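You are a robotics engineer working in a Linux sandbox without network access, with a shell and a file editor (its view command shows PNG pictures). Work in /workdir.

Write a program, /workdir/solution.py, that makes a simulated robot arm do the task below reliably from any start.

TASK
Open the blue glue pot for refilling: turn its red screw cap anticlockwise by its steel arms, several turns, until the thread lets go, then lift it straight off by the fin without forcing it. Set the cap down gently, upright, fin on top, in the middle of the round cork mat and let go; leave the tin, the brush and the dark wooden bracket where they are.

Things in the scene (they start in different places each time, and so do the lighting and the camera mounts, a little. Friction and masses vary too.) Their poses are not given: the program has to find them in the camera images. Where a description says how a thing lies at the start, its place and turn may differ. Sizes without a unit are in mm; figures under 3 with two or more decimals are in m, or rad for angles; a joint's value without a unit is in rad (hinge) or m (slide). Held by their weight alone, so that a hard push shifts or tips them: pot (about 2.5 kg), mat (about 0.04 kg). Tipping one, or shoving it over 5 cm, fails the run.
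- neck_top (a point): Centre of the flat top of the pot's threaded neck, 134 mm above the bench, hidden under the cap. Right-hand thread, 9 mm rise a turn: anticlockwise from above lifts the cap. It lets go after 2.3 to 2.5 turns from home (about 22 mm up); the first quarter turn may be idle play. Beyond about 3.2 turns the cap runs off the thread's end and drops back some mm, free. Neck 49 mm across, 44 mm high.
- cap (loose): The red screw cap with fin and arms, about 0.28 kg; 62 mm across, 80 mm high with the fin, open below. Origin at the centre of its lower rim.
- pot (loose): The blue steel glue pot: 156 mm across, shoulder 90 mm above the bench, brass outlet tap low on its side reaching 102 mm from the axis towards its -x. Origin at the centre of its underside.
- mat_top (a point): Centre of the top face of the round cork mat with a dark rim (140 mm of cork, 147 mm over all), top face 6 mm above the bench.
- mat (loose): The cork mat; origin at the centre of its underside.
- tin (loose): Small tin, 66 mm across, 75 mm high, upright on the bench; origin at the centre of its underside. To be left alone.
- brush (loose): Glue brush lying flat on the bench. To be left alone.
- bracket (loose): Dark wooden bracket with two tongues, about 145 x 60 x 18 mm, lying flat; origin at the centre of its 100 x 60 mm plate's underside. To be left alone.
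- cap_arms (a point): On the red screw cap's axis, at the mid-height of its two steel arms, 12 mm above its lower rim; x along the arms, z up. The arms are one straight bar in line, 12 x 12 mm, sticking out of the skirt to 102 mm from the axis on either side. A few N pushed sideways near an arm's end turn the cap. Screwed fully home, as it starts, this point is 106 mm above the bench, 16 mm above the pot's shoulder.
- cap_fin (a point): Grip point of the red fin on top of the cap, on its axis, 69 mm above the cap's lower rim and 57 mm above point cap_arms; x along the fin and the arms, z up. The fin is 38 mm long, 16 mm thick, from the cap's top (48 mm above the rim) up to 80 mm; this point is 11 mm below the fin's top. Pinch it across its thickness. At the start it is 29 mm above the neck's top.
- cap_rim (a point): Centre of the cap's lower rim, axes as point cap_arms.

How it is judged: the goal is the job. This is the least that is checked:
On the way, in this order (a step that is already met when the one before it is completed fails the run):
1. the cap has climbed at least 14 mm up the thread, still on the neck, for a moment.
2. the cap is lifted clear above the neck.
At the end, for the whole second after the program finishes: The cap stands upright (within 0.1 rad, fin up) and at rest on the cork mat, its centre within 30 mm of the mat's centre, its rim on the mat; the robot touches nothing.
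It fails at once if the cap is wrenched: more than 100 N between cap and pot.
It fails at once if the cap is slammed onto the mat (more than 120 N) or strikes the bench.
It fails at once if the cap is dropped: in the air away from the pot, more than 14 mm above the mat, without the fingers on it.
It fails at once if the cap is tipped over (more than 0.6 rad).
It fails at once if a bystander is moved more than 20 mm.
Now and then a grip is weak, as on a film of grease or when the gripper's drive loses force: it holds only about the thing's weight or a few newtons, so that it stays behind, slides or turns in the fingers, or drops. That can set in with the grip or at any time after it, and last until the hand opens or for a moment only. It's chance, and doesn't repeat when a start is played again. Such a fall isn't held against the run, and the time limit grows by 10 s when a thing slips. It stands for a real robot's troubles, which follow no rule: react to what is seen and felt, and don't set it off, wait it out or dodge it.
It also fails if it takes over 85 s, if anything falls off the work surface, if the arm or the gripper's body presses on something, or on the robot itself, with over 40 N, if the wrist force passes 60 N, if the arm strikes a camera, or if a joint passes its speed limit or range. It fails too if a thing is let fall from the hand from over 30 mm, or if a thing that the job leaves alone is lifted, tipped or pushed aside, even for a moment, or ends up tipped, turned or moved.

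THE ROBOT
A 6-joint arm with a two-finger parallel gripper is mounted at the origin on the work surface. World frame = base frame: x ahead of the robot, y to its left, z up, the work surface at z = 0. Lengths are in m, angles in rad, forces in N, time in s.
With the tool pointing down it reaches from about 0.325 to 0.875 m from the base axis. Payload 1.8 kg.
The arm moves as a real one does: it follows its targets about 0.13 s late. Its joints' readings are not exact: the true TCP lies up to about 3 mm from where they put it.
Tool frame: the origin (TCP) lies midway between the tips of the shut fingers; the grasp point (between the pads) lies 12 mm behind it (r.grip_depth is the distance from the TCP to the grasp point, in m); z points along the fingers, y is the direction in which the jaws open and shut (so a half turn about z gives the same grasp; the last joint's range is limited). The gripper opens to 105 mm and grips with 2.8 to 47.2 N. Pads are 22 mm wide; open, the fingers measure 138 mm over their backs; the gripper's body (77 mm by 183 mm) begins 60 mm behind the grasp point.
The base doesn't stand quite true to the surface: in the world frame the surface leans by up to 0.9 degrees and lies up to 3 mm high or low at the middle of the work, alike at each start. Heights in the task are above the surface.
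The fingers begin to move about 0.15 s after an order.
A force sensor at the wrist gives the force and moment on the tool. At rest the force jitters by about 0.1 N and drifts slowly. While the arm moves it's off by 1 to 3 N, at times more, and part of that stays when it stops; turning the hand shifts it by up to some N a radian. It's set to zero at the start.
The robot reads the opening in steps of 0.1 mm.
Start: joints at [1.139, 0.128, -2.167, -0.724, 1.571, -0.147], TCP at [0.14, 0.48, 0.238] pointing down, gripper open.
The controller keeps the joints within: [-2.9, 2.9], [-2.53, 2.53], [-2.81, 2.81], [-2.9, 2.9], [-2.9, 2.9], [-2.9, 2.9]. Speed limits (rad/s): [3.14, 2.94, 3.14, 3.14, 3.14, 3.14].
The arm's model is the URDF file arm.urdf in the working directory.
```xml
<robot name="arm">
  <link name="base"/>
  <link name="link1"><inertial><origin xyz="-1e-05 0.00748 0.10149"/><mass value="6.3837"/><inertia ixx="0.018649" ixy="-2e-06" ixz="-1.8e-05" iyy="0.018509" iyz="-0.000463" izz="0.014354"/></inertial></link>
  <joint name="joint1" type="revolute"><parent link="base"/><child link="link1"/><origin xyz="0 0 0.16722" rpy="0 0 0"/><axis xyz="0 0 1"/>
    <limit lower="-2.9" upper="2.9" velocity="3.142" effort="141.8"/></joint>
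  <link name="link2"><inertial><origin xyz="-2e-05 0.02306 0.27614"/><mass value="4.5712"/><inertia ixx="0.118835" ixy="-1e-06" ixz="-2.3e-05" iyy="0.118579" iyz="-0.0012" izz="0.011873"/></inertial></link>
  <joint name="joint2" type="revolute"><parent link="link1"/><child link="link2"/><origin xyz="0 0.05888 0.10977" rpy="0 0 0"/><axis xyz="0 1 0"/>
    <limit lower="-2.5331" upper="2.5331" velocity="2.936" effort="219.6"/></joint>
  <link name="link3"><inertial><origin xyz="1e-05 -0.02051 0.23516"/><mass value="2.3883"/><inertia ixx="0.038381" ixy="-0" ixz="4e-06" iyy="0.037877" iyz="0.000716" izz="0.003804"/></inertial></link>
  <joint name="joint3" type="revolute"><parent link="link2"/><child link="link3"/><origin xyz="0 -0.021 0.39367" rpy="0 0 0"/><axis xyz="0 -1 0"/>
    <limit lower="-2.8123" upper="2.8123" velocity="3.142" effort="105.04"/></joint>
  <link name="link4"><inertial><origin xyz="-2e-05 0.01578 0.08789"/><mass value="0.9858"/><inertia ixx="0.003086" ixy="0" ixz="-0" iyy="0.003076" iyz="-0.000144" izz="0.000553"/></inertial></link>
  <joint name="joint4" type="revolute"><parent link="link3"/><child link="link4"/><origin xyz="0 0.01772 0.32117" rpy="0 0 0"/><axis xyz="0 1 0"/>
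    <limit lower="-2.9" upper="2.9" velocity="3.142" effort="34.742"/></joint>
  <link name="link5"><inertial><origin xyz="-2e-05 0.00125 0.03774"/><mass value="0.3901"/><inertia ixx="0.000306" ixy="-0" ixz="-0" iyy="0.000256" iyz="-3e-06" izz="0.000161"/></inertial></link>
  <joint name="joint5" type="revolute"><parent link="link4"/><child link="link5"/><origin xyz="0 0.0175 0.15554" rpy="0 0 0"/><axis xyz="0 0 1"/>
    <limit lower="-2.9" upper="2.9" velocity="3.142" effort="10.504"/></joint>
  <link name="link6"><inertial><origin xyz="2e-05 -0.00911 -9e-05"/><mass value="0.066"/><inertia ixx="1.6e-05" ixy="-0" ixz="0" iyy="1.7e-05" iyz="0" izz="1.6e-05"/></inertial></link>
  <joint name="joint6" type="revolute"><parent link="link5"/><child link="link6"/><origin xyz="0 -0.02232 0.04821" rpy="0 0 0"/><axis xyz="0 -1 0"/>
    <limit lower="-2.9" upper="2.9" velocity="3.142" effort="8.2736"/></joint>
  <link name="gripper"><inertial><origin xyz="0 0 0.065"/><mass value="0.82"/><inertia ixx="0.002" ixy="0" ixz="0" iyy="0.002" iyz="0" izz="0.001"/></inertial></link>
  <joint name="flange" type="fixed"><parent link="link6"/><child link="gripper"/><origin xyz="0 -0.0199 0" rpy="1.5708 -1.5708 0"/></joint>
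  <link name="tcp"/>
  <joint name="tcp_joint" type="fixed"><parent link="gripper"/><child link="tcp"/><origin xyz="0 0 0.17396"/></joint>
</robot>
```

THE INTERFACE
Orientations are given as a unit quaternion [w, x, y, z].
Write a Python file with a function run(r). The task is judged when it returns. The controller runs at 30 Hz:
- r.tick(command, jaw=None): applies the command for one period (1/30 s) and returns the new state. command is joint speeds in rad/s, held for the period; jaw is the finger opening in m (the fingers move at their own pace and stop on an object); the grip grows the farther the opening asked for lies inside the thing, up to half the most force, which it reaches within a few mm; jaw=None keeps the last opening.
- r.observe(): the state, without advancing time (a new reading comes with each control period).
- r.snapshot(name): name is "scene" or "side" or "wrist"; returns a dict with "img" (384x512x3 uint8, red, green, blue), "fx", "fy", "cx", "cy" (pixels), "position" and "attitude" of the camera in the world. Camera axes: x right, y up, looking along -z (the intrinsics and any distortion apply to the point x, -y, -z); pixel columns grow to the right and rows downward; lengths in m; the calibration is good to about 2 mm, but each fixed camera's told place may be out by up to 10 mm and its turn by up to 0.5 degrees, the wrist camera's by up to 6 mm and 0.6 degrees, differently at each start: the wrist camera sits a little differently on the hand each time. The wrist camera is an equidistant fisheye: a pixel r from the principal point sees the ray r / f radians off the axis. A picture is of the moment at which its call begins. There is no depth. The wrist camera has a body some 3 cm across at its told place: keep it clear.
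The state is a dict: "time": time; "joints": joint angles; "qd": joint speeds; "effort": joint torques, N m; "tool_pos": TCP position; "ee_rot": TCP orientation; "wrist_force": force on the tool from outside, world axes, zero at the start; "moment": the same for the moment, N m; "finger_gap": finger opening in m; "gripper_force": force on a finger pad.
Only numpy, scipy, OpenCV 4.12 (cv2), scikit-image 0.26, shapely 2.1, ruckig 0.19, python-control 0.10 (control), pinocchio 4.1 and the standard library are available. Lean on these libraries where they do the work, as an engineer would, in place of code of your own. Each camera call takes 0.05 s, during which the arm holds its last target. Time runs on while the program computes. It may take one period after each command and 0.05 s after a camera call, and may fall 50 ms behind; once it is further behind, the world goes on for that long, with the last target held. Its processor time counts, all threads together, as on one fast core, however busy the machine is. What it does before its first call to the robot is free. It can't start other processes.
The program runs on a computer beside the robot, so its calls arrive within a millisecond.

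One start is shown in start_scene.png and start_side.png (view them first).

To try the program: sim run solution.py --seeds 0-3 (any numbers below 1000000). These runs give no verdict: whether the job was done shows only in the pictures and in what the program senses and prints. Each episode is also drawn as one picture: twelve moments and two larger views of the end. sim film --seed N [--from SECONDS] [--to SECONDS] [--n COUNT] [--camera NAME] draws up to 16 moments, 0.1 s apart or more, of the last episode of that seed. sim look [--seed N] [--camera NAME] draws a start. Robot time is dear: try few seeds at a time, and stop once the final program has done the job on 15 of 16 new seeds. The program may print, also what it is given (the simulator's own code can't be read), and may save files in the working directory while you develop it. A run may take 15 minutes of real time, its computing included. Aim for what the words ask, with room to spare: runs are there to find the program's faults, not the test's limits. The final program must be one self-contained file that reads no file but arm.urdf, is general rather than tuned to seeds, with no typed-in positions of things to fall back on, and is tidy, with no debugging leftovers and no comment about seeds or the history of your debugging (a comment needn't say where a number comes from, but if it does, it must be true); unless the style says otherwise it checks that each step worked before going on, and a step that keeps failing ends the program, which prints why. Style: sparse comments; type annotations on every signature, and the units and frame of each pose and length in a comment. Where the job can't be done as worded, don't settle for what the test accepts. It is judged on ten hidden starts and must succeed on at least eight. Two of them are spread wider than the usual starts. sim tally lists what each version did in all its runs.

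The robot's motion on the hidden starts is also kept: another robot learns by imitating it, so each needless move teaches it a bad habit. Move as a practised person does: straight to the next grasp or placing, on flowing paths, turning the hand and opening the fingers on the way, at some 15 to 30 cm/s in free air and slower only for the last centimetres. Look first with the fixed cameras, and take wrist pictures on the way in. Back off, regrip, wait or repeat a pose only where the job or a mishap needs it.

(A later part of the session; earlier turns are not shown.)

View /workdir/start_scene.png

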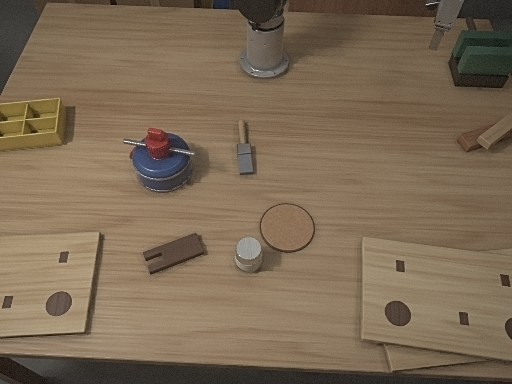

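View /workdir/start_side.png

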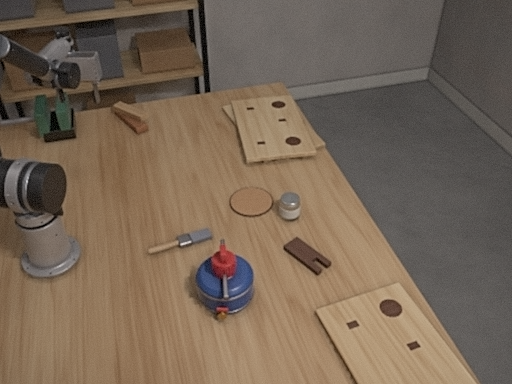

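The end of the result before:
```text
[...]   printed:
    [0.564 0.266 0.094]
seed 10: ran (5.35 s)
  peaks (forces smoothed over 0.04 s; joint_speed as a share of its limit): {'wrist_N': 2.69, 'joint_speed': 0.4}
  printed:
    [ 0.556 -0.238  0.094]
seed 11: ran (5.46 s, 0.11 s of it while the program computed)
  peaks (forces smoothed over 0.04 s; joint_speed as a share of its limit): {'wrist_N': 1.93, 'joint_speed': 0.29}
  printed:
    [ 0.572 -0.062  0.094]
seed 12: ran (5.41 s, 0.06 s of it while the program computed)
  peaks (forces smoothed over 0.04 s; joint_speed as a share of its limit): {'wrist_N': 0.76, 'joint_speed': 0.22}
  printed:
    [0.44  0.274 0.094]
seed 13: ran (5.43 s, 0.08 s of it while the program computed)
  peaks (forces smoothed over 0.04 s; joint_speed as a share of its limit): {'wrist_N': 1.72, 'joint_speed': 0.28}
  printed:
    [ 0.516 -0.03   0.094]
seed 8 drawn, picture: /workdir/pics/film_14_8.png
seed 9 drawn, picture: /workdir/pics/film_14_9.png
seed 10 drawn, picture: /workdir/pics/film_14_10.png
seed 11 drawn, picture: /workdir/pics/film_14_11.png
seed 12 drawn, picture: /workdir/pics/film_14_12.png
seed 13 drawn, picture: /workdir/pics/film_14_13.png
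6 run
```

```bash
cd /workdir; python3 - <<'E'
import pickle,glob,cv2,numpy as np
D=[pickle.load(open(f,'rb')) for f in sorted(glob.glob('data/w_*'))]
cv2.imwrite('m.png',np.vstack([np.hstack([d['S'][i][0]['img'][...,::-1] for i in(0,2,3,5)]) for d in D[:4]]))
cv2.imwrite('m2.png',np.vstack([np.hstack([cv2.resize(d['S'][5][0]['img'][60:340,130:410,::-1],None,fx=2.3,fy=2.3,interpolation=cv2.INTER_CUBIC) for d in D[k:k+3]]) for k in(0,3)]))
L=D[0]['log']
for p,q,s in L[::4]:print(round(s['time'],3),((s['tool_pos']-p[:3])*1e3).round(1),s['wrist_force'].round(1),round(s['finger_gap'],4),round(s['gripper_force'],1))
E
```

View /workdir/m.png

View /workdir/m2.png

```text
0.242 [-0.1  0.1  0. ] [-0.  0.  0.] 0.1053 0.0
0.375 [-3.4  1.4  0.4] [ 0.2  0.1 -0.1] 0.1046 0.0
0.508 [-8.3  4.3  1.8] [-1.1 -0.  -0.1] 0.0847 0.0
0.642 [-10.1   7.3   4.1] [-0.9  0.5  0.5] 0.0595 0.0
0.775 [-12.1   8.2   3.9] [-0.5  1.1 -0.4] 0.034 0.0
0.908 [-14.3   8.7   3.1] [-0.5 -0.5  1.1] 0.0086 0.0
1.042 [-16.  10.   3.] [-1.2  0.9  0.4] 0.0005 0.0
1.175 [-17.1  11.5   3.2] [-1.1  0.7 -0.4] 0.0005 0.0
1.308 [-17.7  13.1   3.5] [ 0.5  0.6 -0.2] 0.0005 0.0
1.442 [-17.5  14.4   3.8] [0.4 1.2 0.6] 0.0005 0.0
1.575 [-16.7  15.3   4.1] [-0.3  0.6  0.7] 0.0005 0.0
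1.758 [-10.4  11.2   3.9] [-1.  -0.  -0.4] 0.0005 0.0
1.892 [-13.4  15.1   4.6] [-0.9  1.6 -0. ] 0.0005 0.0
2.025 [-11.8  14.7   4.8] [0.1 0.8 0.1] 0.0005 0.0
2.158 [-9.5 13.1  5. ] [ 0.5  0.5 -0.1] 0.0005 0.0
2.342 [-6.2  9.5  3.5] [-0.4  0.4 -0.5] 0.0005 0.0
2.475 [-5.2  8.2  2.3] [ 0.3  0.5 -0.1] 0.0005 0.0
2.608 [-2.7  4.9  1.6] [-0.8  1.2 -0.2] 0.0005 0.0
2.792 [-0.1  0.8  1. ] [-0.5  0.7 -0. ] 0.0005 0.0
2.925 [-7.4  2.6  1.5] [-0.6  1.1  0.2] 0.0011 0.0
3.058 [-17.8   3.7  -0.8] [-0.9  0.8 -0.5] 0.0212 0.0
3.192 [-20.8   5.4  -0.6] [-0.8 -0.1  0.5] 0.045 0.0
3.375 [-16.7   3.7  -2.3] [-0.2  0.5 -0.7] 0.0499 0.0
3.508 [-14.8   3.4  -1.9] [-1.   1.2  0.2] 0.05 0.0
3.692 [-4.9 -1.1 -3.8] [ 0.9  0.3 -0.2] 0.05 0.0
3.825 [-1.7 -0.8 -1.9] [-0.6  1.2 -0.5] 0.05 0.0
3.958 [-0.6 -0.3 -0.8] [-0.1  1.2 -0.3] 0.05 0.0
```

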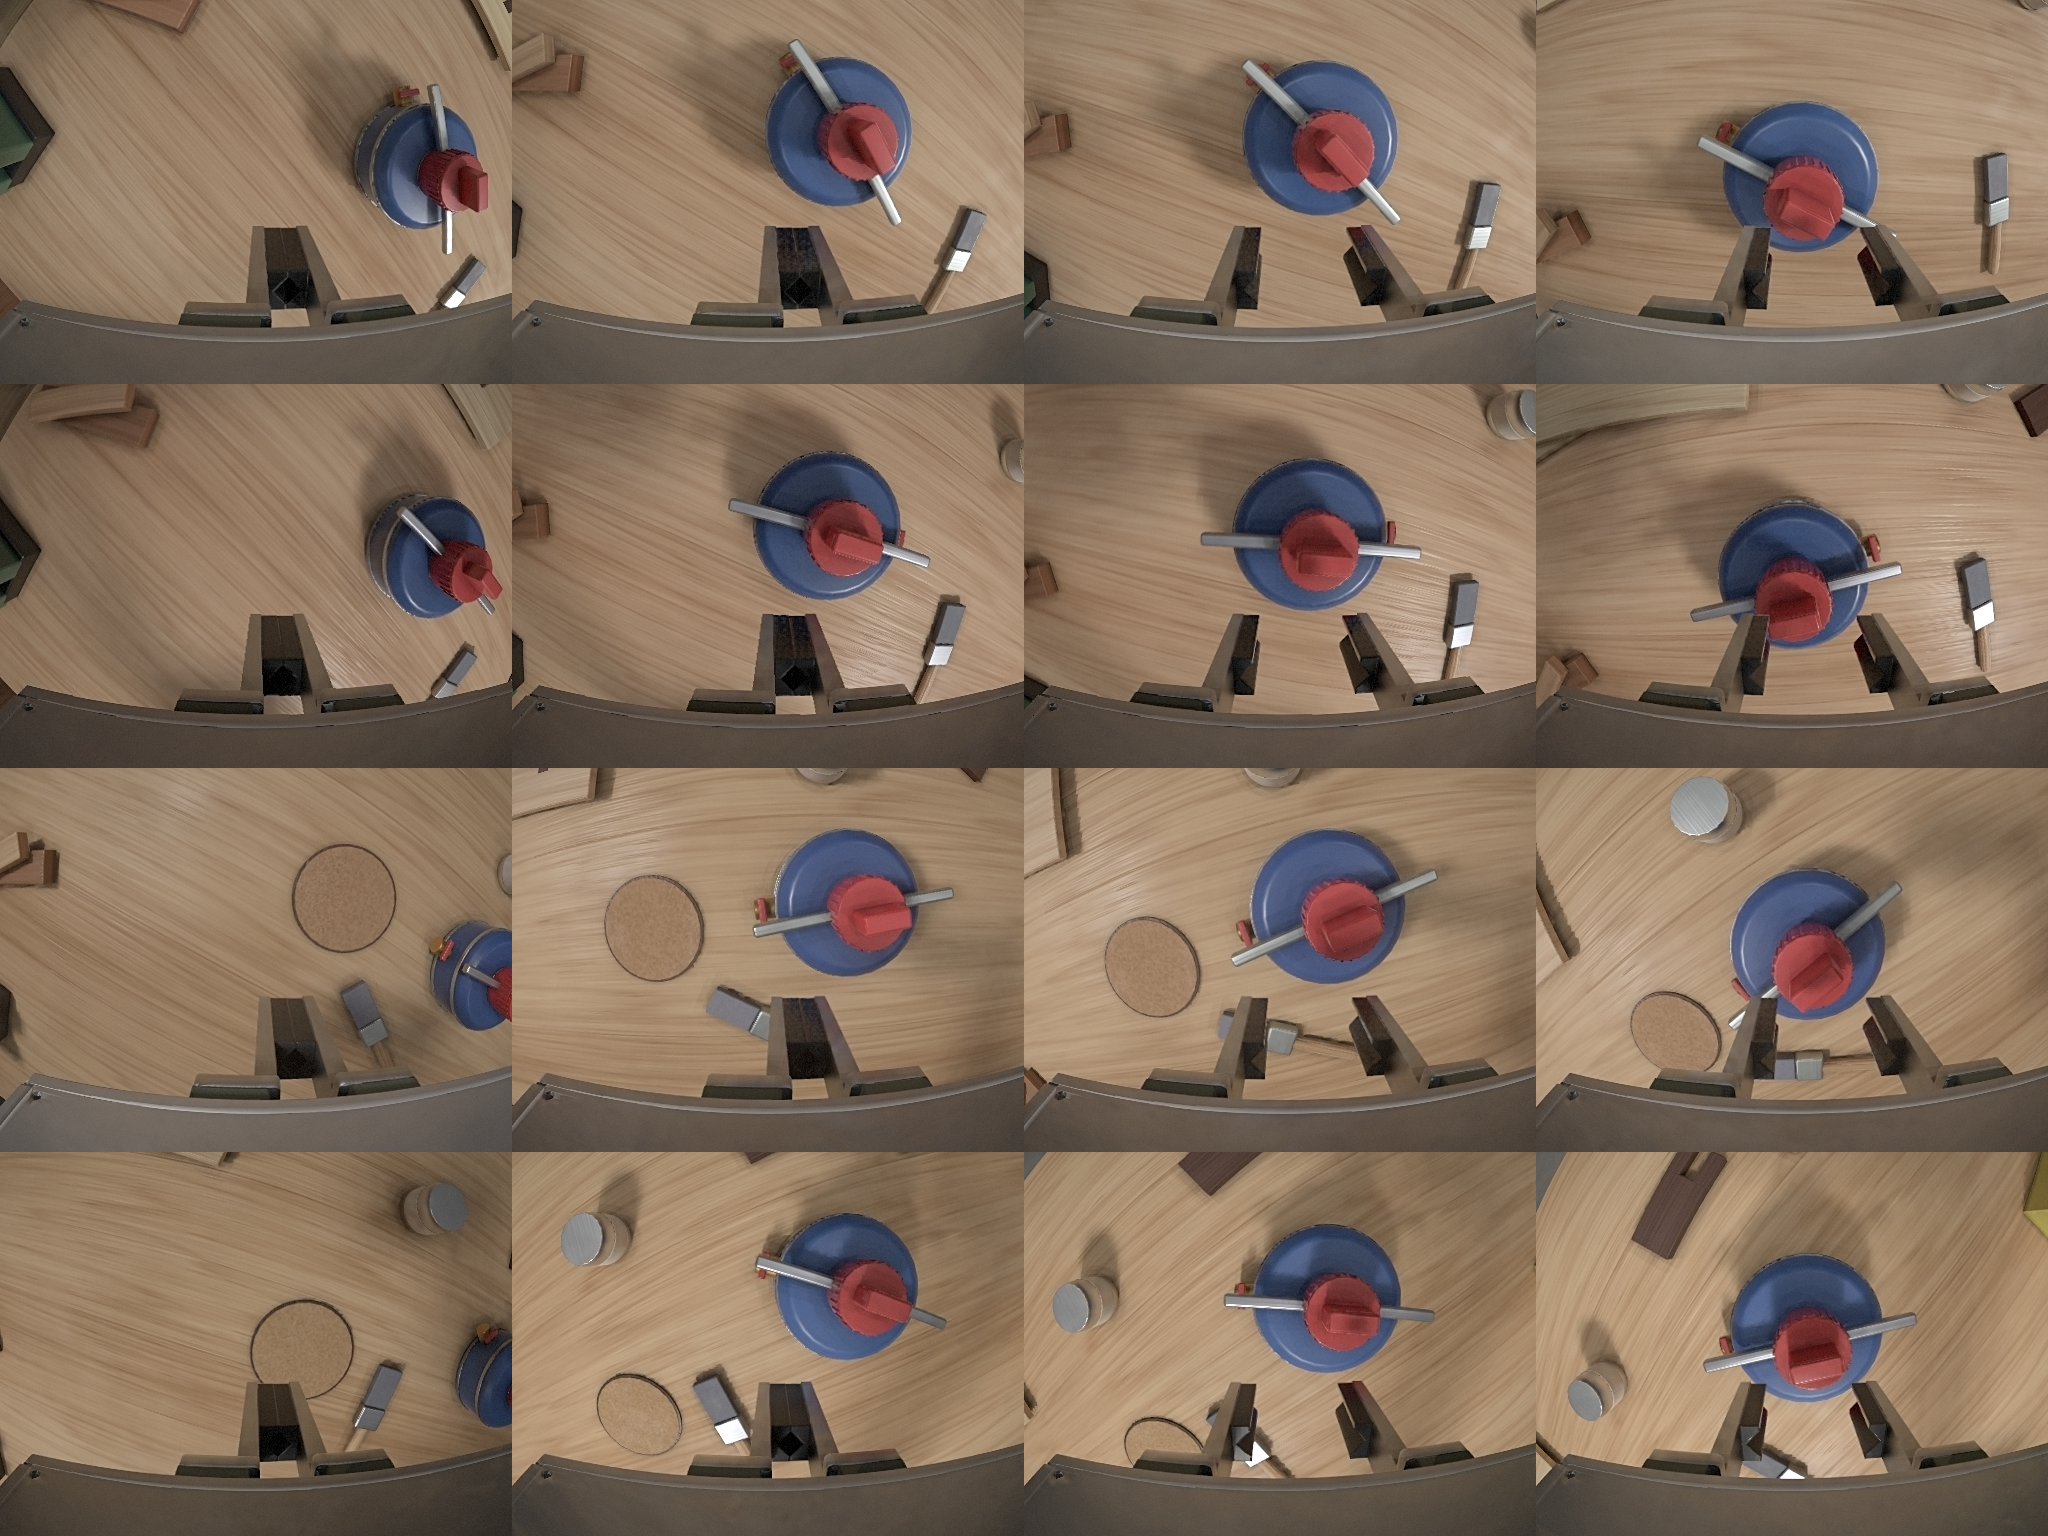

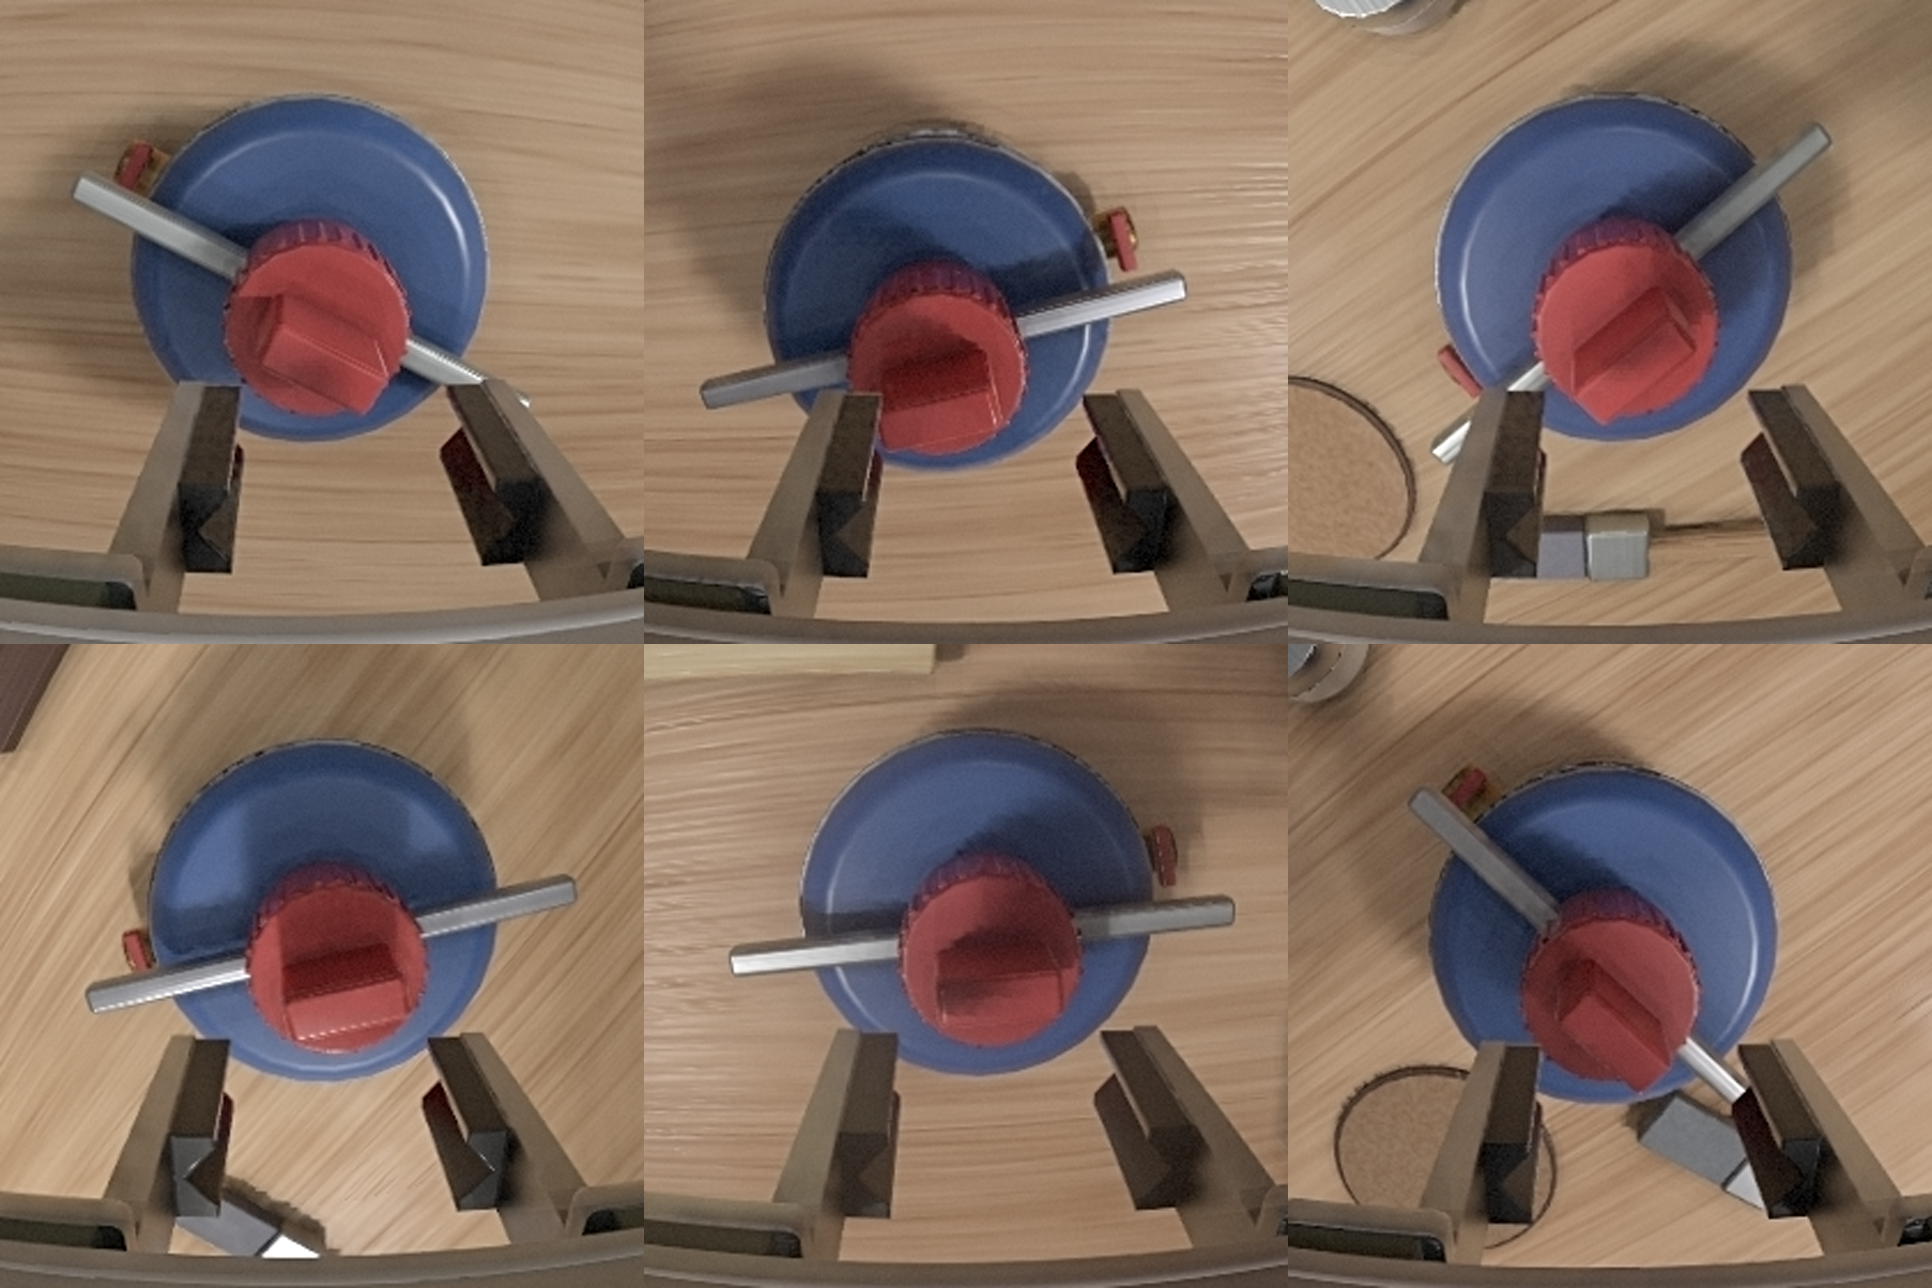

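```bash
cd /workdir; cat > dev/per.py <<'E'
"""Unscrews the glue pot's cap by its arms and sets it down on the cork mat.

Lengths are in m, angles in rad, forces in N and times in s. Positions are in the world frame
unless a comment names another. A cap pose is [x, y, z of its rim's centre, heading of its arms].
"""
from __future__ import annotations

from dataclasses import dataclass
from typing import Any, Callable

import cv2
import numpy as np
import pinocchio as pin
import ruckig
import shapely
from scipy.optimize import least_squares
from scipy.spatial.transform import Rotation

Array = np.ndarray
DT = 1 / 30  # s
TURN = 2 * np.pi  # rad
UP = np.array([0.0, 0.0, 1.0])

# Cap, m in its own frame: origin at the rim's centre, x along the arms, z up.
CAP_RADIUS, CAP_TOP = 0.031, 0.048
FIN_HALF, FIN_THICK, FIN_TOP, FIN_GRIP = 0.019, 0.016, 0.080, 0.069
ARM_REACH, ARM_HALF, ARM_HEIGHT = 0.102, 0.006, 0.012
PITCH = 0.009  # m of rise a turn
# Heights, m above the bench.
RIM_HOME, SHOULDER, NECK_TOP, MAT_TOP = 0.094, 0.090, 0.134, 0.006
MAT_RIM = 0.072  # m, radius of the middle of the mat's dark rim
# Finger pads, m in the tool frame: half width, and z of their tip and root.
PAD_HALF, PAD_TIP, PAD_ROOT = 0.011, 0.0, -0.024

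CELL = 0.003  # m
# Points of the bench that are searched, m, world.
BENCH = np.stack(np.meshgrid(np.arange(0.15, 0.95, CELL), np.arange(-0.6, 0.6, CELL), [0.0],
                             indexing="ij"), -1)[:, :, 0]


class Failure(Exception):
    """A step that could not be completed."""


def heading(angle: Array | float) -> Array:
    """Level unit vectors at the given angles (rad) from x."""
    return np.stack([np.cos(angle), np.sin(angle), np.zeros_like(angle)], -1)


def wrap(angle: Array | float, period: float = TURN) -> Array | float:
    return (angle + period / 2) % period - period / 2


def rotation(quat: Array) -> Array:
    return Rotation.from_quat(quat, scalar_first=True).as_matrix()


def on_cap(cap: Array, points: Array) -> Array:
    """Points from the cap's frame into the world, m."""
    return points @ pin.rpy.rpyToMatrix(0.0, 0.0, cap[3]).T + cap[:3]


# ---------------------------------------------------------------- seeing

class View:
    """One picture with its camera pose (m, world) and the colour channels used."""

    def __init__(self, shot: dict[str, Any], fisheye: bool) -> None:
        self.fisheye = fisheye
        self.focal = np.array([shot["fx"], shot["fy"]])  # px
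        self.centre = np.array([shot["cx"], shot["cy"]])  # px
        self.pos, self.rot = np.array(shot["position"]), rotation(shot["attitude"])
        rgb = shot["img"].astype(np.float32)
        r, g, b = cv2.split(cv2.GaussianBlur(rgb, (0, 0), 0.8))
        self.red = (r - np.maximum(g, b) - np.abs(g - b)) / (r + 20)
        self.red_green = r - g
        self.blue = (b - r) / (r + b + 20)
        self.tint = np.abs(self.blue)
        self.light = np.log(rgb @ np.ones(3, np.float32) + 30)

    def project(self, points: Array, mount: Array | None = None) -> Array:
        """Pixels of world points; mount is a trial [shift m, turn rad] in the camera's frame."""
        pos, rot = (self.pos, self.rot) if mount is None else self.remounted(mount)
        ray = (points - pos) @ (rot * [1, -1, -1])
        if not self.fisheye:
            return self.centre + self.focal * ray[..., :2] / ray[..., 2:]
        off_axis = np.hypot(ray[..., :1], ray[..., 1:2]) + 1e-9
        return self.centre + self.focal * ray[..., :2] * np.arctan2(off_axis, ray[..., 2:]) / off_axis

    def remounted(self, mount: Array) -> tuple[Array, Array]:
        return self.pos + self.rot @ mount[:3], self.rot @ pin.exp3(mount[3:])

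    def at(self, channel: Array, points: Array) -> Array:
        """The channel's values at a 2-D array of world points."""
        return sample(channel, self.project(points))


def sample(channel: Array, pixels: Array) -> Array:
    return cv2.remap(channel, pixels.astype(np.float32), None, cv2.INTER_LINEAR,
                     borderMode=cv2.BORDER_REPLICATE)


def ring_mean(plan: Array, inner: float, outer: float) -> Array:
    """Mean of a map of the bench over a ring (radii in m) around each cell."""
    n = int(outer / CELL) + 1
    distance = np.hypot(*np.mgrid[-n:n + 1, -n:n + 1]) * CELL
    ring = ((distance >= inner) & (distance <= outer)).astype(np.float32)
    return cv2.filter2D(plan.astype(np.float32), -1, ring / ring.sum())


def spread(plan: Array, margin: float) -> Array:
    """Each cell's maximum within margin (m)."""
    n = 2 * round(margin / CELL) + 1
    return cv2.dilate(plan, cv2.getStructuringElement(cv2.MORPH_ELLIPSE, (n, n)))


def peak(plan: Array) -> tuple[int, ...]:
    return np.unravel_index(plan.argmax(), plan.shape)


@dataclass
class Edges:
    """Model points with outward directions (m, the model's frame) and the image cue for them."""

    points: Array
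    along: Array
    outward: Array
    channel: Array
    rise: float  # the least change per px, going outward, that counts as an edge; 0 for a dark line


def match(edges: Edges, pixels: Callable[[Array], Array], reach: float) -> tuple[Array, Array, Array]:
    """Model points that have an edge within reach (px), with its pixel and unit normal."""
    here = pixels(edges.points)
    normal = (pixels(edges.points + 1e-4 * edges.along) - here)[:, ::-1] * [1, -1]
    normal *= np.sign(np.sum(normal * (pixels(edges.points + 1e-4 * edges.outward) - here), 1))[:, None]
    normal /= np.linalg.norm(normal, axis=1, keepdims=True) + 1e-12
    steps = np.arange(-reach, reach + 0.1, 0.25)
    line = here[:, None] + steps[:, None] * normal[:, None]

    def shifted(px: float) -> Array:
        return sample(edges.channel, line + px * normal[:, None])

    if edges.rise:
        strength = (shifted(1.0) - shifted(-1.0)) / (2 * edges.rise)
    else:
        strength = (np.minimum(shifted(3.5), shifted(-3.5)) - (shifted(0.5) + shifted(-0.5)) / 2) / 0.12
    best = strength.argmax(1)
    found = (strength.max(1) > 1) & (np.abs(steps[best]) < reach)
    return edges.points[found], (here + steps[best, None] * normal)[found], normal[found]


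def fit(model: Callable[[Array], list[Edges]], pixels: Callable[[Array, Array], Array],
        guess: Array, doubt: Array, reaches: tuple[float, ...]) -> tuple[Array, float]:
    """Parameters that lay a model on the picture's edges, and the share of it that then agrees."""
    scaled, agreement = np.zeros(len(guess)), 0.0
    for reach in reaches:
        now = guess + scaled * doubt
        parts = model(now)
        matches = [match(part, lambda p: pixels(now, p), reach) for part in parts]
        points, seen, normal = (np.concatenate(m) for m in zip(*matches))

        def misfit(x: Array) -> Array:
            return np.r_[np.sum((pixels(guess + x * doubt, points) - seen) * normal, 1), x]

        result = least_squares(misfit, scaled, loss="cauchy", f_scale=reach / 4, max_nfev=10, xtol=1e-3)
        scaled = result.x
        agreement = np.sum(np.abs(result.fun[:len(points)]) < 1.5) / sum(len(p.points) for p in parts)
    return guess + scaled * doubt, agreement


def segments(ends: list[tuple[list[float], list[float], list[float]]], n: int) -> list[Array]:
    """Points, directions and outward directions along straight (start, end, outward) edges."""
    start, end, outward = np.array(ends, float).transpose(1, 0, 2)
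    points = np.linspace(start, end, n, axis=1).reshape(-1, 3)
    along = (end - start) / np.linalg.norm(end - start, axis=1, keepdims=True)
    return [points, np.repeat(along, n, 0), np.repeat(outward, n, 0)]


def find_mount(view: View, state: dict[str, Any]) -> tuple[Array, float]:
    """The wrist camera's mounting error, from the dark pads of the open fingers."""
    ends = []
    for s in (-1, 1):
        y = s * state["finger_gap"] / 2
        ends += [([PAD_HALF, y + s * 0.001, PAD_TIP], [PAD_HALF, y + s * 0.006, PAD_TIP], [0, 0, 1]),
                 ([-PAD_HALF, y + s * 0.001, PAD_ROOT], [-PAD_HALF, y + s * 0.006, PAD_ROOT], [-1, 0, 0]),
                 ([-PAD_HALF, y, PAD_TIP - 0.003], [-PAD_HALF, y, PAD_ROOT + 0.002], [0, -s, 0])]
    pads = Edges(*segments(ends, 8), view.light, 0.08)
    rot, tcp = rotation(state["ee_rot"]), state["tool_pos"]
    return fit(lambda _: [pads], lambda mount, p: view.project(p @ rot.T + tcp, mount),
               np.zeros(6), np.r_[[0.003] * 3, [0.005] * 3], (14, 5, 2.5))


def cap_edges(view: View, cap: Array) -> list[Edges]:
    """The outline of the red body and of the steel arms as this camera sees them."""
    out = heading(np.linspace(0, TURN, 48, endpoint=False))
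    x, y = FIN_HALF, FIN_THICK / 2
    fin = segments([([-x, s * y, FIN_TOP], [x, s * y, FIN_TOP], [0, s, 0]) for s in (-1, 1)]
                   + [([s * x, -y, FIN_TOP], [s * x, y, FIN_TOP], [s, 0, 0]) for s in (-1, 1)], 6)
    skirt = np.r_[out * CAP_RADIUS, out * CAP_RADIUS + CAP_TOP * UP]
    points = np.r_[skirt, fin[0]]
    along = np.r_[np.cross(UP, out), np.cross(UP, out), fin[1]]
    px = view.project(on_cap(cap, points))
    fin_foot = view.project(on_cap(cap, fin[0] + (CAP_TOP - FIN_TOP) * UP))
    body = shapely.union(shapely.multipoints(px[:len(skirt)]).convex_hull,
                         shapely.multipoints(np.r_[px[len(skirt):], fin_foot]).convex_hull)
    keep = shapely.distance(body.boundary, shapely.points(px)) < 0.2
    keep &= (points[:, 2] > 0) | (np.abs(points[:, 1]) > 2 * ARM_HALF)
    away = points - CAP_TOP / 2 * UP
    red = Edges(points[keep], along[keep], away[keep], view.red_green, -3.0)

    eye = (view.pos - cap[:3]) @ pin.rpy.rpyToMatrix(0.0, 0.0, cap[3])
    ends = []
    for end in (-1, 1):
        for s in (-1, 1):
            z = ARM_HEIGHT - 0.8 * ARM_HALF * np.sign(s * eye[1])
            ends.append(([end * 0.055, s * BAR_SIDE, z], [end * 0.097, s * BAR_SIDE, z], [0, s, 0]))
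        z = ARM_HEIGHT - 0.8 * ARM_HALF * np.sign(end * eye[0] - ARM_REACH)
        ends.append(([end * ARM_REACH, -0.003, z], [end * ARM_REACH, 0.003, z], [end, 0, 0]))
    return [red, Edges(*segments(ends, 6), view.tint, 0.012)]
BAR_SIDE=.0055

def arm_scores(view: View, cap: Array, angles: Array) -> Array:
    """How much each heading looks like a colourless bar on a coloured ground."""
    radii = np.linspace(0.04, 0.098, 16)
    line = cap[:3] + ARM_HEIGHT * UP + heading(angles)[:, None] * np.r_[-radii, radii][:, None]
    aside = 0.015 * heading(angles + np.pi / 2)[:, None]
    left, middle, right = (view.at(view.tint, line + s * aside) for s in (-1, 0, 1))
    return np.clip(np.minimum(left, right) - middle, -0.05, 0.1).mean(1)


def fit_cap(view: View, guess: Array, doubt: Array) -> tuple[Array, float]:
    """The cap's pose from one picture; doubt is how far (m, m, m) the guess may be out."""
    cap = guess.copy()
    shifts = np.stack(np.meshgrid(*[np.arange(-25, 26) * CELL] * 2, [0.0], indexing="ij"), -1)[:, :, 0]
    red = np.clip(view.at(view.red, cap[:3] + 0.04 * UP + shifts) - 0.1, 0, 0.15)
    near = np.linalg.norm(shifts, axis=2) < 0.035
    cap[:3] += shifts[peak(ring_mean(red, 0, 0.036) * near)]
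    angles = np.linspace(0, np.pi, 90, endpoint=False)
    cap[3] += wrap(angles[arm_scores(view, cap, angles).argmax()] - cap[3], np.pi)
    px_per_m = view.focal[0] / np.linalg.norm(view.pos - cap[:3])
    return fit(lambda c: cap_edges(view, c), lambda c, p: view.project(on_cap(c, p)),
               cap, np.r_[doubt, 0.1], (0.008 * px_per_m + 2, 0.003 * px_per_m + 1.5, 2.5))
E
cat > dev/t1.py <<'E'
import sys;sys.path.insert(0,'dev')
import per;from per import *
import pickle,glob,time
np.set_printoptions(precision=1,suppress=True,linewidth=200)
def draw(img,px,box,k=3):
    x,y,w,h=box;o=cv2.resize(img[y:y+h,x:x+w,::-1],None,fx=k,fy=k,interpolation=cv2.INTER_CUBIC)
    for p in px:cv2.circle(o,tuple(np.round((p-[x,y]+.5)*k-.5).astype(int).tolist()),1,(0,255,0),-1)
    return o
F=sorted(glob.glob('data/w_*'))+sorted(glob.glob('data/s_*'));M=[];I=[];J=[]
orig=per.fit
last={}
def spy(model,pixels,*a):
    x,g=orig(model,pixels,*a);last['px']=np.concatenate([pixels(x,e.points) for e in model(x)]);return x,g
per.fit=spy
for f in F:
    d=pickle.load(open(f,'rb'));m,g=find_mount(View(d['wrist'],True),d['state']);M.append(m);print(f,m[:3]*1e3,np.degrees(m[3:]),round(g,2))
    I.append(draw(d['wrist']['img'],last['px'],(150,210,290,110)))
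    if 'S' in d:
        for i,(s,st) in enumerate(d['S'][1:]):
            t=time.perf_counter();v=View(s,True);v.pos,v.rot=v.remounted(m)
            c,g=fit_cap(v,np.r_[d['c'],0],np.array([.01,.01,.01]));print('    ',c[:3]*1e3,np.degrees(c[3]).round(1),round(g,2),round(time.perf_counter()-t,3))
            if i in(0,1,4):
                u=np.clip(v.project(c[:3]).astype(int)-120,0,[272,144]);J.append(draw(s['img'],last['px'],(*u,240,240),2))
        for n in('scene','side'):
            c,g=fit_cap(View(d[n],False),np.r_[d['c'],0],np.array([.01,.01,.0001]));print('  ',n,c[:3]*1e3,np.degrees(c[3]).round(1),round(g,2))
M=np.array(M)*np.r_[[1e3]*3,[57.3]*3];print(M.mean(0),M.std(0))
cv2.imwrite('m.png',np.vstack([np.hstack(I[i:i+2]) for i in range(0,8,2)]))
cv2.imwrite('m2.png',np.vstack([np.hstack(J[i:i+4]) for i in range(0,12,4)]))
E
python3 dev/t1.py
```

View /workdir/m.png

View /workdir/m2.png

```text
data/w_0.440_0.274.pkl [ 0.9  0.2 -8.7] [0.1 0.  0.2] 0.75
     [438.8 275.9  76.5] 65.9 0.86 0.038
     [438.3 276.6  77.9] 65.6 0.88 0.036
     [438.  277.3  78.7] 65.7 0.89 0.034
     [437.7 277.7  79.4] 65.6 0.88 0.036
     [437.6 277.7  79.5] 65.6 0.85 0.031
   scene [457.2 273.8  94. ] 65.3 0.87
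   side [425.  271.3  94. ] 64.2 0.73
data/w_0.500_0.226.pkl [ 2.   2.9 -5.7] [ 0.1 -0.   0.4] 0.73
     [487.6 234.9  77. ] -80.3 0.92 0.036
     [486.4 236.7  78.2] -79.9 0.94 0.031
     [485.9 236.7  77.7] -79.9 0.82 0.032
     [485.3 237.5  78.5] -80.1 0.86 0.03
     [484.7 237.8  78.1] -80.0 0.82 0.03
   scene [508.1 229.7  94. ] -79.4 0.68
   side [486.7 209.4  94. ] -75.8 0.66
data/w_0.516_-0.030.pkl [-2.7  2.  -7.5] [0.  0.1 0.2] 0.71
     [517.4 -35.1  75.9] -80.0 0.85 0.034
     [516.9 -30.6  79.8] -79.3 0.81 0.036
     [516.6 -30.   80.3] -79.6 0.84 0.035
     [516.  -29.3  80.2] -80.1 0.86 0.036
     [516.  -29.3  80.2] -79.6 0.82 0.039
   scene [519.8 -29.2  94. ] -83.2 0.76
   side [511.6 -29.8  94. ] -80.8 0.98
data/w_0.556_-0.238.pkl [ 0.5  3.8 -2.5] [-0.  -1.3 -0. ] 0.73
     [ 553.2 -252.5   79. ] 51.7 0.75 0.055
     [ 552.5 -248.2   79.8] 52.2 0.84 0.048
     [ 551.8 -247.2   79.1] 52.0 0.88 0.047
     [ 551.3 -245.8   79.2] 51.9 0.87 0.05
     [ 551.2 -245.5   78.9] 51.8 0.86 0.05
   scene [ 560.1 -237.7   94. ] 50.3 0.78
   side [ 551.3 -233.9   94. ] -42.2 0.33
data/w_0.564_0.266.pkl [-2.   1.5 -6.8] [0.  0.1 0.1] 0.67
     [571.3 259.5  75.6] -87.7 0.82 0.043
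     [569.5 261.9  77.9] -86.6 0.79 0.053
     [569.3 262.2  78.2] -86.3 0.8 0.049
     [568.3 262.6  78.1] -87.5 0.76 0.048
     [568.3 262.8  78.8] -86.5 0.8 0.043
   scene [569.4 266.2  94. ] -87.7 0.8
   side [558.8 265.3  94. ] -88.2 0.8
data/w_0.572_-0.062.pkl [-1.4  5.  -1.9] [0.1 0.1 0.2] 0.81
     [570.5 -62.7  77.4] 10.7 0.81 0.05
     [570.4 -56.9  80.5] 10.8 0.88 0.045
     [570.5 -57.   81.1] 10.3 0.68 0.049
     [569.9 -55.5  80.3] 10.7 0.77 0.047
     [569.5 -54.7  80.4] 11.1 0.86 0.04
   scene [571.3 -63.6  94. ] 11.4 0.84
   side [572.7 -50.3  94. ] -6.3 0.58
data/s_1799223811.046.pkl [  4.3   2.  -20.9] [ 0.  -0.   0.9] 0.54
data/s_1799223811.157.pkl [-1.3  4.6 -6.1] [ 0.   0.  -0.2] 0.73
data/s_1799223811.260.pkl [ 0.1  1.5 -7.8] [ 0.  -0.   0.1] 0.67
data/s_1799223811.281.pkl [ 4.4  3.8 -5.4] [ 0.  -0.  -0.2] 0.75
data/s_1799223814.546.pkl [ 0.4 -0.9 -1.8] [-0.  -0.  -0.3] 0.69
data/s_1799223814.963.pkl [-1.2 -3.4 -4. ] [-0.   0.   0.3] 0.69
data/s_1799223816.607.pkl [ 1.8  1.9 -7.4] [ 0.  -0.  -0.1] 0.77
data/s_1799223817.288.pkl [-1.3  2.6 -9.5] [ 0.   0.  -0.1] 0.73
[ 0.3  2.  -6.9  0.  -0.1  0.1] [2.1 2.2 4.6 0.  0.3 0.3]
```

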